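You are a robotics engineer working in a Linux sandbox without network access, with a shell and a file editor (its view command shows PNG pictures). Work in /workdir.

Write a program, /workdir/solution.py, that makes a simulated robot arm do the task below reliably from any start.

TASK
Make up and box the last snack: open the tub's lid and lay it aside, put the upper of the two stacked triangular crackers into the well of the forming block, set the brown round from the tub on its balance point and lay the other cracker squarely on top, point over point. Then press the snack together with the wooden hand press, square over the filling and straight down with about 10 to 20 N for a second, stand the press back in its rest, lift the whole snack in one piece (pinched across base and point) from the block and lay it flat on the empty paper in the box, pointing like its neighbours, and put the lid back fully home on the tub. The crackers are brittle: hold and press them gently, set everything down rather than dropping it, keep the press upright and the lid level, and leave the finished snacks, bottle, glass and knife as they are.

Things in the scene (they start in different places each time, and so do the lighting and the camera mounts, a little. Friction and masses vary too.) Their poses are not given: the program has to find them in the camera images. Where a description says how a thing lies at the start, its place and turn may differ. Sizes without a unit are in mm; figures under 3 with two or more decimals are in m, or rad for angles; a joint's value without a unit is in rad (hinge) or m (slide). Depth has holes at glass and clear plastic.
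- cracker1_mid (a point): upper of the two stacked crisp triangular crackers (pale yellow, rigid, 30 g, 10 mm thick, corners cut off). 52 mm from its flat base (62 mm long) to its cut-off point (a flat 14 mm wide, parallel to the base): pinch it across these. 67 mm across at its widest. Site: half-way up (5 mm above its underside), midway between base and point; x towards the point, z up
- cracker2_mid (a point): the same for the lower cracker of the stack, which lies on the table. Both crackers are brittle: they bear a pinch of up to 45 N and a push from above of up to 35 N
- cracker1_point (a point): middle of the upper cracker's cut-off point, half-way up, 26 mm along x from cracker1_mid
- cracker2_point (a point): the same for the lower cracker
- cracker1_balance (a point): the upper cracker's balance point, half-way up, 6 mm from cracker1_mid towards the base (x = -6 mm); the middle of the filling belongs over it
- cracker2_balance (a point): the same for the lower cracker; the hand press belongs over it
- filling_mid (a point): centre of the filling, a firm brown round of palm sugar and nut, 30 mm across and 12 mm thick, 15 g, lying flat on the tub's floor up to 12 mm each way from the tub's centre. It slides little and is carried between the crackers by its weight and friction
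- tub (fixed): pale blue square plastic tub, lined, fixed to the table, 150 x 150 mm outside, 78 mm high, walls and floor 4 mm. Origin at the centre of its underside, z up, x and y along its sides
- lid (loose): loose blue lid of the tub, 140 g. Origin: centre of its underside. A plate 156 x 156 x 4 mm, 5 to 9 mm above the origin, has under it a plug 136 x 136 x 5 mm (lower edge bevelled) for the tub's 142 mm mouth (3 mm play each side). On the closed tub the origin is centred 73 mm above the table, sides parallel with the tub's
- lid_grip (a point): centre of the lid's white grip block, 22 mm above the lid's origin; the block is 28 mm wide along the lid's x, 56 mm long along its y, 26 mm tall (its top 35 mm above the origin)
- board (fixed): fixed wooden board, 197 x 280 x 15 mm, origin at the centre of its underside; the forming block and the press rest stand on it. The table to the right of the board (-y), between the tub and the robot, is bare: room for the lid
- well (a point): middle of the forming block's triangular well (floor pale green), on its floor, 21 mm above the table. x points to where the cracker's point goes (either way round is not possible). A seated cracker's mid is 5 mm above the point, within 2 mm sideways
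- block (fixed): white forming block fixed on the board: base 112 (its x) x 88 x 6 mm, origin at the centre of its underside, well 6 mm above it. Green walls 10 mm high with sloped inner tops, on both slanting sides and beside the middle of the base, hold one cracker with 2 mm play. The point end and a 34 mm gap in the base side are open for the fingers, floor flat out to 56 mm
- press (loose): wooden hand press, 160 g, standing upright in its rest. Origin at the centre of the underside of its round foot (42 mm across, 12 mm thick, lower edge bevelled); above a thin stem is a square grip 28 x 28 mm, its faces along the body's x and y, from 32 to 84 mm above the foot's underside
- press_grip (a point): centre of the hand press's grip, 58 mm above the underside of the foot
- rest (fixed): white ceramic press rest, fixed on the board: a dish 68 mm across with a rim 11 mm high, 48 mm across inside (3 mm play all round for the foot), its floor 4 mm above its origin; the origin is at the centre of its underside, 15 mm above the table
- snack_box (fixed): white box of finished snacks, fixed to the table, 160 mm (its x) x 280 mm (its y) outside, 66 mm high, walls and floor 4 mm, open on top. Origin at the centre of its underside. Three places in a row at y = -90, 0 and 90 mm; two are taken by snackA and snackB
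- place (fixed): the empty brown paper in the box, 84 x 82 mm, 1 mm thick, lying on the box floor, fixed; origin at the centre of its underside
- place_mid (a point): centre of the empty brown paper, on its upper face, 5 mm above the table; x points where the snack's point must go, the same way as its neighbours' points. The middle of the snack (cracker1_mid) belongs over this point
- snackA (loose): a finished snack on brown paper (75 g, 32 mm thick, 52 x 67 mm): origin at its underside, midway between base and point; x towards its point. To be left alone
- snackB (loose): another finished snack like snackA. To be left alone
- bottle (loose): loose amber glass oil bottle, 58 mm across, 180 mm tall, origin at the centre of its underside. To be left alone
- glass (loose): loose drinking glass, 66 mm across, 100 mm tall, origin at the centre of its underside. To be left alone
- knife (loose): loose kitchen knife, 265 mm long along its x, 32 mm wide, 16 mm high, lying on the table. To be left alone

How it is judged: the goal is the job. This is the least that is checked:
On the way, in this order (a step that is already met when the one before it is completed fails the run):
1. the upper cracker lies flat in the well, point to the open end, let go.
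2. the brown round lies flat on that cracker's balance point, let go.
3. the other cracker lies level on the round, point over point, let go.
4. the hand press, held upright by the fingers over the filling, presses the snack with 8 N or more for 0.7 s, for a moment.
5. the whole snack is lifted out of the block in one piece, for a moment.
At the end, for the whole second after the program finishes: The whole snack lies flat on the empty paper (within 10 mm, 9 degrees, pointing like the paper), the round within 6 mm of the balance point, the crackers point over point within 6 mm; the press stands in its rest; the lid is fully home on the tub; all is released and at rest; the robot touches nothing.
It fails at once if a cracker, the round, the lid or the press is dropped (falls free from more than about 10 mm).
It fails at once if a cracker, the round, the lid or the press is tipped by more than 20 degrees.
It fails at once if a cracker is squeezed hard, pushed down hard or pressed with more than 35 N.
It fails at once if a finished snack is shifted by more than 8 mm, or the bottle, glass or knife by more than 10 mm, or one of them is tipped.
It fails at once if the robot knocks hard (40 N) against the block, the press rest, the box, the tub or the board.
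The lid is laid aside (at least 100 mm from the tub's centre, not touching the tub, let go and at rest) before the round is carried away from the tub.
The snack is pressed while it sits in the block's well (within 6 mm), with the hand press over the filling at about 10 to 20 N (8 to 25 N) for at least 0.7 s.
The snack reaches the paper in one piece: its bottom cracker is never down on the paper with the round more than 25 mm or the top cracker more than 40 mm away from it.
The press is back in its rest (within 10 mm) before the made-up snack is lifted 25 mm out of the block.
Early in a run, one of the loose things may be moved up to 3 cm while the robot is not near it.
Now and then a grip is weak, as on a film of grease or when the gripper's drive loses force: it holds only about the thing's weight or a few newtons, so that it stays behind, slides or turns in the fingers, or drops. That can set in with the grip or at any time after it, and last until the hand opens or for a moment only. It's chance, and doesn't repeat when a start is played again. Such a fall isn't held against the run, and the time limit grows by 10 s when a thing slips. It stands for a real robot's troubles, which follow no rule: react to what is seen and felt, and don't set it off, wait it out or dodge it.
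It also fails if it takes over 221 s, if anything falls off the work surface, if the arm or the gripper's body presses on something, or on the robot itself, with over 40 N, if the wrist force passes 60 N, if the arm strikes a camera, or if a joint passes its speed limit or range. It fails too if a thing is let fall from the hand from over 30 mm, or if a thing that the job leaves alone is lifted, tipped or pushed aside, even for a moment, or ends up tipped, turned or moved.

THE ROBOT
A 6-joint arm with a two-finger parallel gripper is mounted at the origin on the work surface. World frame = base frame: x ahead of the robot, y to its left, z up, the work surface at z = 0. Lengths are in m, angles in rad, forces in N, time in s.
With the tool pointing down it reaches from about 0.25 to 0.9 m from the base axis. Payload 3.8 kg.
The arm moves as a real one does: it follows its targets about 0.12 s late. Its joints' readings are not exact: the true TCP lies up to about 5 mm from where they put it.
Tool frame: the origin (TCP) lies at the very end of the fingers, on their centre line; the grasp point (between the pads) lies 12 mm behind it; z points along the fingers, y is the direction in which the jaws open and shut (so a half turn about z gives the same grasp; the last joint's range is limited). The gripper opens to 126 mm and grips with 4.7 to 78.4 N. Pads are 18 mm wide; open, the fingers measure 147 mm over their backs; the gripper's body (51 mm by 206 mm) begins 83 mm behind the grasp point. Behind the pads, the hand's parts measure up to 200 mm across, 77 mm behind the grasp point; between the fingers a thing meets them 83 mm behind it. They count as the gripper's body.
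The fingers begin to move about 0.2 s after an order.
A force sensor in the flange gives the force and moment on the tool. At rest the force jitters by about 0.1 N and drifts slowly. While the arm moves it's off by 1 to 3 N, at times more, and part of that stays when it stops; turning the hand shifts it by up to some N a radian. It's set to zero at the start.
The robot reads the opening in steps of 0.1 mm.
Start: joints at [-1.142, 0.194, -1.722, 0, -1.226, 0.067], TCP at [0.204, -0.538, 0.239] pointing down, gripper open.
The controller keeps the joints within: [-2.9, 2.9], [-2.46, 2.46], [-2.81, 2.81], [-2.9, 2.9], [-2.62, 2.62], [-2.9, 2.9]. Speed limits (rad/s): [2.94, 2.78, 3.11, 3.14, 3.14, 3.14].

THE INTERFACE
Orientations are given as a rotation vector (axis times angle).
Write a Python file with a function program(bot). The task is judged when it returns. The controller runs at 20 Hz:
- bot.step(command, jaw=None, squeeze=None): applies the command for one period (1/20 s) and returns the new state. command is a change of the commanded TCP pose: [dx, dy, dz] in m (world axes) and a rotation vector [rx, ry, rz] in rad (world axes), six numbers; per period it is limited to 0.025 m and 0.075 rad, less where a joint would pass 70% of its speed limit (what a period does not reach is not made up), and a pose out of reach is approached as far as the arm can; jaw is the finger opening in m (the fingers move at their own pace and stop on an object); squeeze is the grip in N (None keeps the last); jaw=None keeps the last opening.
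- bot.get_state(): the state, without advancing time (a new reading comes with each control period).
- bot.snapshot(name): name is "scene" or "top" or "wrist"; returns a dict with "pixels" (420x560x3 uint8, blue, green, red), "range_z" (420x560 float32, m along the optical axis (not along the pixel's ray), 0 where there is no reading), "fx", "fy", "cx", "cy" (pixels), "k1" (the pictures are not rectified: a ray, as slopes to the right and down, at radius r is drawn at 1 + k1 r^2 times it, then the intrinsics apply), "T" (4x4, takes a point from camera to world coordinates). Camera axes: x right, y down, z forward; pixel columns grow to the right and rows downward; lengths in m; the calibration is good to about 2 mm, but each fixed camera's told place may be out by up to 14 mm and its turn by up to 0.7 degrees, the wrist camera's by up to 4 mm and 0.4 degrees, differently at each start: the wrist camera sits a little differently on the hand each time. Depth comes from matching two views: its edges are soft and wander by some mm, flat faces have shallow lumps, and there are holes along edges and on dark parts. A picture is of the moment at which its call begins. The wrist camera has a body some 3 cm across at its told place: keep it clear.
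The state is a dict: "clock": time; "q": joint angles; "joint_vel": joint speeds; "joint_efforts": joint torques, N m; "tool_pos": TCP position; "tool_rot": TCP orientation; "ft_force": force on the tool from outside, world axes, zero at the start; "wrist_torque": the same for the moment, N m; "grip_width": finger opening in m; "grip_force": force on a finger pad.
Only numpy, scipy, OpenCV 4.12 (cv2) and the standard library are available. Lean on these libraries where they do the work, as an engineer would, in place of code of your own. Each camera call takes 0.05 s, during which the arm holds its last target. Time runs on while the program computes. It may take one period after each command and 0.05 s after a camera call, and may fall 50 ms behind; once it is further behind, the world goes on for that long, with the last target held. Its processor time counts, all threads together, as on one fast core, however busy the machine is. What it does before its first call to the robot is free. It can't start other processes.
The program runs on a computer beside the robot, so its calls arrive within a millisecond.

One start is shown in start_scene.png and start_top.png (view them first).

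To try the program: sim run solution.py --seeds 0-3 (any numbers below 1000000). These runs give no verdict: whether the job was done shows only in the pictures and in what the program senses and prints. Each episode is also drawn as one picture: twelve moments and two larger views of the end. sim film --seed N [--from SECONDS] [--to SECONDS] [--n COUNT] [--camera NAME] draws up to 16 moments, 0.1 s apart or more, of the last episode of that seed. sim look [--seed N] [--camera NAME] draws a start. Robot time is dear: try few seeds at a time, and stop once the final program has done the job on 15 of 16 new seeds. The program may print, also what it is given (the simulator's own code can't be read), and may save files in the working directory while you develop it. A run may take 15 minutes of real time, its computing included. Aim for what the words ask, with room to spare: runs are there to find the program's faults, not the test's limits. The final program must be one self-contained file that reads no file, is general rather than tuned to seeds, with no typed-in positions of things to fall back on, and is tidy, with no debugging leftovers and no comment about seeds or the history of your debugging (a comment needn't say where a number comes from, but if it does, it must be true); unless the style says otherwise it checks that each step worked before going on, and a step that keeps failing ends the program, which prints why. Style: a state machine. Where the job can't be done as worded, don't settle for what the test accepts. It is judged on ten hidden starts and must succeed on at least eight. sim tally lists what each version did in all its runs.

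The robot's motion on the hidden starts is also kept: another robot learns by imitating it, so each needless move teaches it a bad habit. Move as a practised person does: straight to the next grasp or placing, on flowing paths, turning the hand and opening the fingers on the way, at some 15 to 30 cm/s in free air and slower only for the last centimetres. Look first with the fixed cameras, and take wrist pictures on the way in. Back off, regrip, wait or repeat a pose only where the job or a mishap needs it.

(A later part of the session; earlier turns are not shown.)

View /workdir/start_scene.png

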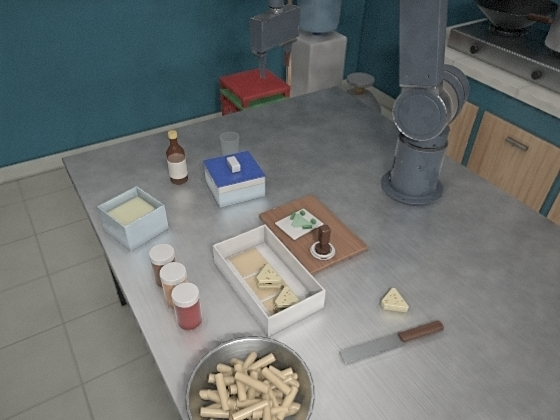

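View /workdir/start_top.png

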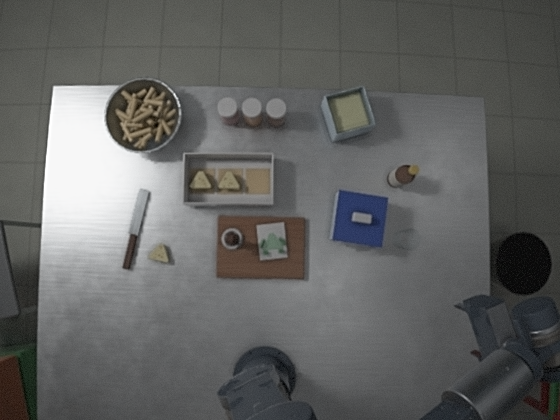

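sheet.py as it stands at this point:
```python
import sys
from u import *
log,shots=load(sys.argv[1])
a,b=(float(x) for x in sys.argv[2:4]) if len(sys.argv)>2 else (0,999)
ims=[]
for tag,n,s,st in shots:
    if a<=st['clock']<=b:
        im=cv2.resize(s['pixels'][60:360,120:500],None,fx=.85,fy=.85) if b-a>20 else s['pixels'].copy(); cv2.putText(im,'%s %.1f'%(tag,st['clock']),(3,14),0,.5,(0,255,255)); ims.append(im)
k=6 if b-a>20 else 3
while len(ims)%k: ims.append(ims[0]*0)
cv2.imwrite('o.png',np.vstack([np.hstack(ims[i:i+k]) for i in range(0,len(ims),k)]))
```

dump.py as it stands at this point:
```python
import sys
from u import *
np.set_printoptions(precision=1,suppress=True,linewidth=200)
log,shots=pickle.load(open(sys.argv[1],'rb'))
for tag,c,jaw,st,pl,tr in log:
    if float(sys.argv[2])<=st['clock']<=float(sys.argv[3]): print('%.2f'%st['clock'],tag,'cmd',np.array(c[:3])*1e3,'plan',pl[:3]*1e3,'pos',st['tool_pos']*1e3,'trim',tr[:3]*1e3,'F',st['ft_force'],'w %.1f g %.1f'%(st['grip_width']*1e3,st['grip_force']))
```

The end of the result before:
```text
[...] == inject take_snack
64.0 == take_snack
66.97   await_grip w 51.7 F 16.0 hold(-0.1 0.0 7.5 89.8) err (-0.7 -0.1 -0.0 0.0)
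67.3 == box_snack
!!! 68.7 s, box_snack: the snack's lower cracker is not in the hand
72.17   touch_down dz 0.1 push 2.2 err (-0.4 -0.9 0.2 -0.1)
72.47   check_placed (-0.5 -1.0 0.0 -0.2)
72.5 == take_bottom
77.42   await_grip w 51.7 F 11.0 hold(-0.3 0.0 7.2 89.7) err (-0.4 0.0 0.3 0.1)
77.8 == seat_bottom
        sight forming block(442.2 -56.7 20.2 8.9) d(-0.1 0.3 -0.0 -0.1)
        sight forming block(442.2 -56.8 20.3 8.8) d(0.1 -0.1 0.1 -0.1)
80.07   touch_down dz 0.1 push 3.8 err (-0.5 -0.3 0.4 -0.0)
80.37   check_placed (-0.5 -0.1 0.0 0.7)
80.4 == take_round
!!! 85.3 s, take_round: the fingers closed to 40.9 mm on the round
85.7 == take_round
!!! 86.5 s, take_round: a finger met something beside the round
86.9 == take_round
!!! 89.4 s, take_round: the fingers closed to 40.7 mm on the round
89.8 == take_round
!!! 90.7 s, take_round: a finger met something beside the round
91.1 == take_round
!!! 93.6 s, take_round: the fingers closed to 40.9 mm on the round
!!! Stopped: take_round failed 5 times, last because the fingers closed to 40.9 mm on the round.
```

```bash
cd /workdir; sed -n '/^80.4 == take_round/,$p' runs/r224617643.txt; python3 sheet.py runs/r224617643.pkl 80 89.5; python3 dump.py runs/r224617643.pkl 85.3 86.9| cut -d' ' -f1,3- | cut -c1-170;  python3 dump.py runs/r224617643.pkl 51.9 55.5| cut -d' ' -f1,3- | cut -c1-170
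```

View /workdir/o.png

```text
80.4 == take_round
83.22   find round (457.7 74.4 30.4 183.8) d(-0.3 0.7 0.4 0.0) tilt 0.027 fit 0.30
84.72   find round (456.0 76.3 30.4 183.8) d(-1.7 2.0 0.1 0.0) tilt 0.015 fit 0.29
!!! 85.3 s, take_round: the fingers closed to 40.9 mm on the round
85.7 == take_round
!!! 86.5 s, take_round: a finger met something beside the round
86.9 == take_round
87.17   find round (458.1 75.4 30.5 183.8) d(2.1 -0.9 0.0 0.0) tilt 0.017 fit 0.34
88.82   find round (458.6 75.1 30.3 183.8) d(0.5 -0.3 -0.1 0.0) tilt 0.009 fit 0.24
!!! 89.4 s, take_round: the fingers closed to 40.7 mm on the round
89.8 == take_round
!!! 90.7 s, take_round: a finger met something beside the round
91.1 == take_round
91.42   find round (458.8 75.3 30.3 183.8) d(0.2 0.2 0.0 0.0) tilt 0.008 fit 0.30
93.07   find round (459.1 76.8 30.4 183.8) d(0.3 1.6 0.1 0.0) tilt 0.014 fit 0.28
!!! 93.6 s, take_round: the fingers closed to 40.9 mm on the round
!!! Stopped: take_round failed 5 times, last because the fingers closed to 40.9 mm on the round.
85.32 cmd [0. 0. 0.] plan [457.7  74.4  25.9] pos [457.   74.2  25.8] trim [0.2 0.  0. ] F [-0.6 -0.1  0. ] w 55.4 g 0.0
85.37 cmd [-0. -0.  0.] plan [457.7  74.4  25.9] pos [457.   74.2  25.8] trim [0.2 0.  0. ] F [-0.2 -0.5 -0.2] w 56.4 g 0.0
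85.42 cmd [-0. -0.  0.] plan [457.7  74.4  25.9] pos [457.   74.2  25.8] trim [0.2 0.  0. ] F [-0.5  0.1 -0.5] w 56.7 g 0.0
85.47 cmd [-0. -0.  0.] plan [457.7  74.4  25.9] pos [457.   74.2  25.8] trim [0.2 0.  0. ] F [-0.3 -0.1 -0.3] w 56.8 g 0.0
85.52 cmd [-0. -0.  0.] plan [457.7  74.4  25.9] pos [457.   74.2  25.8] trim [0.2 0.  0. ] F [-0.1 -0.1 -0.1] w 56.8 g 0.0
85.57 cmd [-0. -0.  0.] plan [457.7  74.4  25.9] pos [457.   74.2  25.8] trim [0.1 0.  0. ] F [ 0.1  0.  -0.3] w 56.8 g 0.0
85.62 cmd [-0. -0.  0.] plan [457.7  74.4  25.9] pos [457.   74.2  25.8] trim [0.1 0.  0. ] F [-0.1 -0.   0.2] w 56.8 g 0.0
85.67 cmd [-0. -0.  0.] plan [457.7  74.4  25.9] pos [457.   74.2  25.8] trim [0.1 0.  0. ] F [ 0.   0.2 -0.1] w 56.8 g 0.0
85.72 cmd [-0.   0.  -0.1] plan [457.7  74.4  25.9] pos [457.   74.2  25.8] trim [0.1 0.  0. ] F [-0.3 -0.2 -0.1] w 56.8 g 0.0
85.77 cmd [ 0.   0.2 -0.3] plan [457.6  74.5  25.5] pos [457.   74.2  25.8] trim [0.3 0.  0. ] F [-0.1 -0.1 -0.1] w 56.8 g 0.0
85.82 cmd [-0.2  0.4 -0.7] plan [457.3  74.9  24.9] pos [457.   74.4  25.8] trim [0.3 0.1 0. ] F [-0.2  0.2 -0. ] w 56.8 g 0.0
85.87 cmd [-0.3  0.4 -0.9] plan [456.9  75.3  23.9] pos [457.1  74.8  25.7] trim [0.4 0.  0. ] F [-0.8 -0.  -0.2] w 56.8 g 0.0
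85.92 cmd [-0.4  0.4 -1. ] plan [456.4  75.8  22.9] pos [457.6  75.3  25.4] trim [ 0.4 -0.1  0. ] F [-0.1 -0.2  0.2] w 56.8 g 0.0
85.97 cmd [-0.5  0.2 -0.9] plan [456.1  76.1  22. ] pos [457.8  75.8  24.8] trim [ 0.2 -0.2  0. ] F [ 0.1 -0.1 -0.1] w 56.8 g 0.0
86.02 cmd [-0.4  0.1 -0.7] plan [456.   76.3  21.3] pos [457.9  76.1  24.3] trim [-0.1 -0.3  0. ] F [-1.4 -9.4 19.5] w 57.0 g 9.8
86.07 cmd [-0.3 -0.   7.4] plan [456.   76.3  28.7] pos [457.9  76.1  24.2] trim [-0.4 -0.4  0. ] F [-2.7 -7.7 35. ] w 57.0 g 17.8
86.12 cmd [0.  0.  1.9] plan [456.   76.3  30.6] pos [457.9  76.1  24.2] trim [-0.4 -0.3  0. ] F [-2.8 -9.  29.9] w 57.0 g 15.5
86.17 cmd [0.  0.  4.1] plan [456.   76.3  34.6] pos [458.   76.3  24.9] trim [-0.3 -0.3  0. ] F [-0.5  0.5 -1.6] w 57.0 g 0.0
86.22 cmd [0.  0.  5.7] plan [456.   76.3  40.3] pos [457.5  76.3  26.7] trim [-0.3 -0.3  0. ] F [ 0.9  0.6 -1.6] w 57.0 g 0.0
86.27 cmd [0.  0.  5.9] plan [456.   76.3  46.2] pos [455.6  76.   29.6] trim [-0.3 -0.2  0. ] F [ 0.1 -0.6 -0.9] w 56.8 g 0.0
86.32 cmd [0.  0.  4.4] plan [456.   76.3  50.6] pos [453.7  75.5  34.1] trim [-0.2 -0.2  0. ] F [-0.5 -0.3 -1. ] w 56.8 g 0.0
86.37 cmd [0.  0.  2.2] plan [456.   76.3  52.9] pos [453.1  75.4  39.9] trim [-0.2 -0.2  0. ] F [-1.  -0.  -0.7] w 56.8 g 0.0
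86.42 cmd [0.  0.  0.5] plan [456.   76.3  53.3] pos [454.1  75.7  45.8] trim [-0.2 -0.2  0. ] F [-0.3 -0.1  0.4] w 56.8 g 0.0
86.47 cmd [0. 0. 0.] plan [456.   76.3  53.3] pos [455.7  76.1  50.6] trim [-0.2 -0.2  0. ] F [0.2 0.4 0.8] w 56.8 g 0.0
86.52 cmd [0. 0. 0.] plan [456.   76.3  53.3] pos [457.   76.4  53.4] trim [-0.2 -0.1  0. ] F [0.3 0.5 0.4] w 56.8 g 0.0
86.57 cmd [0. 0. 0.] plan [456.   76.3  53.4] pos [457.3  76.5  54.4] trim [-0.1 -0.1  0. ] F [ 0.3 -0.  -0.2] w 56.8 g 0.0
86.62 cmd [0. 0. 0.] plan [456.   76.3  53.4] pos [456.9  76.4  54.3] trim [-0.1 -0.1  0. ] F [-0.6 -0.3 -0.6] w 56.8 g 0.0
86.67 cmd [0. 0. 0.] plan [456.   76.3  53.4] pos [456.7  76.4  54.4] trim [-0.1 -0.1  0. ] F [-0.  -0.1 -0.3] w 56.8 g 0.0
86.72 cmd [0. 0. 0.] plan [456.   76.3  53.4] pos [456.6  76.3  54.4] trim [-0.1 -0.1  0. ] F [ 0.3 -0.5 -0.3] w 56.8 g 0.0
86.77 cmd [0. 0. 0.] plan [456.   76.3  53.4] pos [456.5  76.3  54.4] trim [-0.1 -0.1  0. ] F [ 0.3 -0.3 -0.2] w 56.8 g 0.0
86.82 cmd [0. 0. 0.] plan [456.   76.3  53.4] pos [456.5  76.3  54.4] trim [-0.1 -0.1  0. ] F [ 0.  -0.2 -0.4] w 56.8 g 0.0
86.87 cmd [0. 0. 0.] plan [456.   76.3  53.4] pos [456.4  76.3  54.3] trim [-0.1 -0.1  0. ] F [ 0.2 -0.2 -0.3] w 56.8 g 0.0
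51.92 cmd [ 0.   0.  -0.1] plan [435.1 -58.5  94.9] pos [436.4 -58.8  96.6] trim [ 0.1 -0.   0. ] F [-1.1 -0.5  6. ] w 28.1 g 4.7
51.97 cmd [ 0.   0.  -0.1] plan [435.1 -58.5  94.8] pos [436.4 -58.8  96.5] trim [ 0.1 -0.   0. ] F [-1.  -0.8  6.1] w 28.1 g 4.7
52.02 cmd [ 0.   0.  -0.1] plan [435.1 -58.5  94.6] pos [436.5 -58.8  96.4] trim [ 0.1 -0.   0. ] F [-0.5 -0.9  6.2] w 28.1 g 4.7
52.07 cmd [ 0.   0.  -0.1] plan [435.1 -58.5  94.5] pos [436.2 -58.8  96.1] trim [ 0.1 -0.   0. ] F [-0.8 -0.8  6.1] w 28.1 g 4.7
52.12 cmd [0. 0. 0.] plan [435.1 -58.5  94.5] pos [436.1 -58.7  95.8] trim [ 0.1 -0.   0. ] F [-0.8 -0.4  6.4] w 28.1 g 4.7
52.17 cmd [0. 0. 0.] plan [435.1 -58.5  94.5] pos [436.  -58.7  95.6] trim [ 0.1 -0.   0. ] F [-0.8 -0.4  6.5] w 28.1 g 4.7
52.22 cmd [0. 0. 0.] plan [435.1 -58.5  94.5] pos [436.  -58.8  95.6] trim [ 0.1 -0.   0. ] F [-0.6 -0.4  6.5] w 28.1 g 4.7
52.27 cmd [0. 0. 0.] plan [435.1 -58.5  94.5] pos [436.  -58.8  95.6] trim [ 0.1 -0.   0. ] F [-0.6 -0.4  6.9] w 28.1 g 4.7
52.32 cmd [0. 0. 0.] plan [435.1 -58.5  94.5] pos [436.1 -58.7  95.4] trim [ 0.1 -0.   0. ] F [0.5 0.2 0.6] w 32.9 g 0.0
52.37 cmd [0. 0. 0.] plan [435.1 -58.5  94.5] pos [435.8 -58.7  95.2] trim [ 0.1 -0.   0. ] F [ 0.4  0.2 -0.1] w 39.9 g 0.0
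52.42 cmd [0. 0. 0.] plan [435.1 -58.5  94.5] pos [435.5 -58.7  95. ] trim [ 0.1 -0.   0. ] F [ 0.1 -0.   0. ] w 42.6 g 0.0
52.47 cmd [-0.  0.  0.] plan [435.1 -58.5  94.5] pos [435.3 -58.7  94.9] trim [ 0.1 -0.   0. ] F [ 0.3 -0.5 -0.1] w 43.4 g 0.0
52.52 cmd [-0.  0.  0.] plan [435.1 -58.5  94.5] pos [435.2 -58.7  94.8] trim [ 0.1 -0.   0. ] F [ 0.4 -0.3 -0.2] w 43.9 g 0.0
52.57 cmd [-0.  0.  0.] plan [435.1 -58.5  94.5] pos [435.2 -58.7  94.8] trim [ 0.1 -0.   0. ] F [ 0.4 -0.1 -0.1] w 44.0 g 0.0
52.62 cmd [-0.  0.  0.] plan [435.1 -58.5  94.5] pos [435.2 -58.7  94.8] trim [ 0. -0.  0.] F [ 0.5  0.2 -0.2] w 44.0 g 0.0
52.67 cmd [-0.  0.  0.] plan [435.1 -58.5  94.5] pos [435.2 -58.7  94.8] trim [ 0. -0.  0.] F [ 0.2 -0.1  0.1] w 44.0 g 0.0
52.72 cmd [-0.  0.  0.] plan [435.1 -58.5  94.5] pos [435.2 -58.7  94.8] trim [ 0. -0.  0.] F [ 0.4 -0.  -0.2] w 44.0 g 0.0
52.77 cmd [-0.  0.  0.] plan [435.1 -58.5  94.5] pos [435.2 -58.7  94.8] trim [ 0. -0.  0.] F [ 0.4 -0.1 -0.1] w 44.0 g 0.0
52.82 cmd [0.  0.  0.1] plan [435.1 -58.4  94.5] pos [435.2 -58.7  94.8] trim [ 0. -0.  0.] F [ 0.4 -0.1 -0.1] w 44.0 g 0.0
52.87 cmd [0.1 0.1 0.3] plan [435.2 -58.4  94.8] pos [435.2 -58.7  94.8] trim [-0.   0.1  0. ] F [ 0.2 -0.1  0. ] w 44.0 g 0.0
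52.92 cmd [0.3 0.1 0.7] plan [435.6 -58.4  95.5] pos [435.2 -58.7  94.8] trim [-0.1  0.1  0. ] F [ 0.1 -0.2 -0.1] w 44.0 g 0.0
52.97 cmd [0.4 0.1 0.9] plan [436.  -58.3  96.5] pos [435.2 -58.7  94.8] trim [-0.1  0.1  0. ] F [ 0.3 -0.2 -0. ] w 44.0 g 0.0
53.02 cmd [0.5 0.1 1. ] plan [436.5 -58.2  97.5] pos [435.2 -58.7  94.8] trim [-0.1  0.2  0. ] F [ 0.2 -0.4  0.1] w 44.0 g 0.0
53.07 cmd [0.4 0.1 0.9] plan [436.9 -58.1  98.4] pos [435.2 -58.7  94.8] trim [0.  0.2 0. ] F [ 0.4 -0.2 -0.1] w 44.0 g 0.0
53.12 cmd [0.3 0.1 0.6] plan [437.  -58.1  99. ] pos [435.2 -58.7  94.8] trim [0.2 0.2 0. ] F [ 1.  -0.1 -0.3] w 44.0 g 0.0
53.17 cmd [0.3 0.1 0.3] plan [437.  -58.1  99.3] pos [434.2 -58.7  94.8] trim [0.4 0.3 0. ] F [ 0.2 -0.1 -0.6] w 44.0 g 0.0
53.22 cmd [0.5 0.  0. ] plan [437.  -58.1  99.3] pos [433.8 -58.6  95.2] trim [0.9 0.3 0. ] F [ 0.3 -0.1  0.1] w 44.0 g 0.0
53.27 cmd [0.4 0.  0. ] plan [437.  -58.1  99.3] pos [434.4 -58.7  95.9] trim [1.4 0.3 0. ] F [-0.3 -0.   0.3] w 44.0 g 0.0
53.32 cmd [0.2 0.  0. ] plan [437.  -58.1  99.3] pos [435.6 -58.7  96.9] trim [1.6 0.4 0. ] F [-0.6  0.3  0.3] w 44.0 g 0.0
53.42 cmd [-0.2  0.   0. ] plan [437.  -58.1  99.3] pos [437.7 -58.8  98.4] trim [1.3 0.4 0. ] F [-0.  -0.3 -0.5] w 39.1 g 0.0
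53.47 cmd [-0.1 -0.   0. ] plan [437.  -58.1  99.3] pos [438.1 -58.8  98.7] trim [1.2 0.4 0. ] F [-0.2 -0.3  0.1] w 30.0 g 0.0
53.52 cmd [-0.1 -0.   0. ] plan [437.  -58.1  99.3] pos [438.1 -58.8  98.8] trim [1.1 0.3 0. ] F [ 0.4  0.3 -0.8] w 27.8 g 44.9
53.57 cmd [-0.1 -0.   0. ] plan [437.  -58.1  99.3] pos [438.1 -58.8  98.8] trim [1.  0.3 0. ] F [ 0.5  0.2 -0.9] w 27.8 g 44.9
53.62 cmd [-0.1 -0.   0. ] plan [437.  -58.1  99.3] pos [438.  -58.8  98.8] trim [0.9 0.3 0. ] F [ 0.1  0.1 -1.1] w 27.8 g 44.9
53.67 cmd [-0.1 -0.   0.3] plan [437.  -58.1  99.6] pos [437.9 -58.8  98.8] trim [0.8 0.2 0. ] F [-0.3 -1.  -0.9] w 27.8 g 33.7
53.72 cmd [-0.1 -0.   1.6] plan [437.  -58.1 101.2] pos [437.7 -58.8  98.8] trim [0.7 0.2 0. ] F [ 0.1 -0.2 -0.2] w 27.9 g 16.2
53.77 cmd [-0.1 -0.   1.5] plan [437.  -58.1 102.7] pos [437.3 -58.8  99. ] trim [0.6 0.2 0. ] F [ 0.3  0.4 -2.1] w 27.9 g 14.8
53.82 cmd [-0.1 -0.   1.2] plan [437.  -58.1 104. ] pos [436.7 -58.8  99.8] trim [0.6 0.2 0. ] F [ 0.6  0.4 -2.2] w 27.9 g 14.7
53.87 cmd [-0.1 -0.   0.8] plan [437.  -58.1 104.8] pos [436.2 -58.7 101. ] trim [0.5 0.2 0. ] F [ 0.2 -0.1 -2.6] w 27.8 g 45.0
53.92 cmd [-0.1 -0.   0.4] plan [437.  -58.1 105.1] pos [436.  -58.7 102.4] trim [0.5 0.1 0. ] F [-0.2  0.1 -2.7] w 27.8 g 45.0
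53.97 cmd [-0.  -0.   0.1] plan [437.  -58.1 105.2] pos [436.4 -58.8 103.8] trim [0.4 0.1 0. ] F [-0.2  0.3 -1.8] w 27.8 g 45.0
54.02 cmd [-0. -0.  0.] plan [437.  -58.1 105.2] pos [437.  -58.6 104.9] trim [0.4 0.1 0. ] F [ 0.7  0.1 -1.9] w 27.8 g 45.0
54.07 cmd [-0. -0.  0.] plan [437.  -58.1 105.2] pos [437.4 -58.4 105.5] trim [0.3 0.1 0. ] F [ 0.6 -0.1 -1.9] w 27.8 g 45.0
54.12 cmd [-0. -0.  0.] plan [437.  -58.1 105.2] pos [437.5 -58.3 105.7] trim [0.3 0.1 0. ] F [ 0.4  0.2 -2.3] w 27.8 g 45.0
54.22 cmd [-0. -0. -0.] plan [437.  -58.1 105.2] pos [437.4 -58.1 105.7] trim [0.3 0.1 0. ] F [ 0.1  0.1 -2.3] w 27.8 g 45.0
54.27 cmd [-0.2 -0.  -0.1] plan [437.  -58.1 105. ] pos [437.5 -58.1 105.7] trim [0.1 0.1 0. ] F [ 0.5 -0.1 -2.4] w 27.8 g 45.0
54.32 cmd [-0.1 -0.  -0.3] plan [437.  -58.1 104.8] pos [437.5 -58.1 105.7] trim [-0.1  0.1  0. ] F [ 0.4 -0.1 -2.3] w 27.8 g 45.0
54.37 cmd [-0.1 -0.  -0.4] plan [437.  -58.1 104.4] pos [437.5 -58.1 105.7] trim [-0.2  0.   0. ] F [ 0.3  0.1 -2.2] w 27.8 g 45.0
54.42 cmd [-0.  -0.  -0.4] plan [437.  -58.1 104. ] pos [437.5 -58.1 105.7] trim [-0.2  0.   0. ] F [ 0.3 -0.  -2. ] w 27.8 g 45.0
54.47 cmd [-0.  -0.  -0.4] plan [437.  -58.1 103.6] pos [437.5 -58.1 105.7] trim [-0.3  0.   0. ] F [ 0.1 -0.  -2.3] w 27.8 g 45.0
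54.52 cmd [-0.  -0.  -0.4] plan [437.  -58.1 103.2] pos [437.5 -58.1 105.7] trim [-0.3  0.   0. ] F [ 0.3 -0.1 -2.4] w 27.8 g 45.0
54.57 cmd [-0.   0.  -0.4] plan [437.  -58.1 102.8] pos [437.4 -58.1 105.7] trim [-0.3  0.   0. ] F [ 0.4 -0.  -2.1] w 27.8 g 45.0
54.62 cmd [-0.  -0.  -0.4] plan [437.  -58.1 102.4] pos [437.5 -58.1 105.7] trim [-0.3  0.   0. ] F [ 0.1 -0.  -2.3] w 27.8 g 45.0
54.67 cmd [-0.  -0.  -0.4] plan [437.  -58.1 102. ] pos [437.5 -58.1 105.7] trim [-0.3  0.   0. ] F [ 0.4  0.  -1.8] w 27.8 g 45.0
54.72 cmd [-0.  -0.  -0.4] plan [437.  -58.1 101.6] pos [437.7 -58.1 105.7] trim [-0.3  0.   0. ] F [ 0.   0.2 -2.8] w 27.8 g 45.0
54.77 cmd [-0.1  0.  -0.3] plan [437.  -58.1 101.3] pos [438.6 -58.2 105.7] trim [-0.4  0.   0. ] F [-0.  -0.2 -2.5] w 27.8 g 45.0
54.82 cmd [-0.3  0.  -0.3] plan [437.  -58.1 101. ] pos [439.3 -58.2 105.7] trim [-0.7  0.   0. ] F [ 0.4 -0.2 -1.9] w 27.8 g 45.0
54.87 cmd [-0.4  0.  -0.2] plan [437.  -58.1 100.8] pos [439.3 -58.2 105.4] trim [-1.   0.1  0. ] F [ 0.2 -0.1 -1.7] w 27.8 g 45.0
54.92 cmd [-0.2  0.  -0.2] plan [437.  -58.1 100.6] pos [438.8 -58.2 104.8] trim [-1.3  0.1  0. ] F [ 0.8  0.1 -2.1] w 27.8 g 45.0
54.97 cmd [ 0.   0.  -0.2] plan [437.  -58.1 100.4] pos [437.8 -58.1 103.9] trim [-1.2  0.1  0. ] F [ 0.3  0.2 -2.1] w 27.8 g 45.0
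55.02 cmd [ 0.3 -0.  -0.2] plan [437.  -58.1 100.3] pos [436.9 -58.1 102.9] trim [-1.   0.1  0. ] F [ 0.3  0.6 -2.1] w 27.8 g 45.0
55.07 cmd [ 0.4 -0.  -0.2] plan [437.  -58.1 100.1] pos [436.3 -58.1 102.1] trim [-0.6  0.   0. ] F [ 0.2 -0.1 -2.2] w 27.8 g 45.0
55.12 cmd [ 0.4 -0.  -0.2] plan [437.  -58.1  99.9] pos [436.2 -58.1 101.4] trim [-0.1  0.   0. ] F [ 0.2  0.1 -2. ] w 27.8 g 45.0
55.17 cmd [ 0.3 -0.  -0.2] plan [437.  -58.1  99.7] pos [436.1 -58.  100.8] trim [0.2 0.  0. ] F [-0.2  0.2 -2.1] w 27.8 g 45.0
55.22 cmd [ 0.2 -0.  -0.2] plan [437.  -58.1  99.6] pos [436.1 -58.1 100.4] trim [ 0.3 -0.   0. ] F [-0.1 -0.2 11.9] w 27.8 g 45.0
55.27 cmd [ 0.1 -0.   1.5] plan [437.  -58.1 101.1] pos [436.3 -58.1 100.2] trim [ 0.5 -0.   0. ] F [ 0.1 -0.7 29.2] w 27.8 g 45.0
55.32 cmd [-0.  0.  0.] plan [437.  -58.1 101.1] pos [436.3 -58.1 100.3] trim [ 0.4 -0.   0. ] F [-0.8 -0.6 26.2] w 27.8 g 45.0
55.37 cmd [-0.  0.  0.] plan [437.  -58.1 101.1] pos [436.4 -58.1 100.3] trim [ 0.4 -0.   0. ] F [-1.6 -0.6 22.7] w 27.8 g 45.0
55.42 cmd [-0.  0.  0.] plan [437.  -58.1 101.1] pos [436.4 -58.1 100.3] trim [ 0.3 -0.   0. ] F [-1.3 -0.7 22.7] w 27.8 g 45.0
55.47 cmd [-0.  0.  0.] plan [437.  -58.1 101.1] pos [435.9 -58.   99.9] trim [ 0.3 -0.   0. ] F [-0.8  0.4 -1.3] w 32.6 g 0.0
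```

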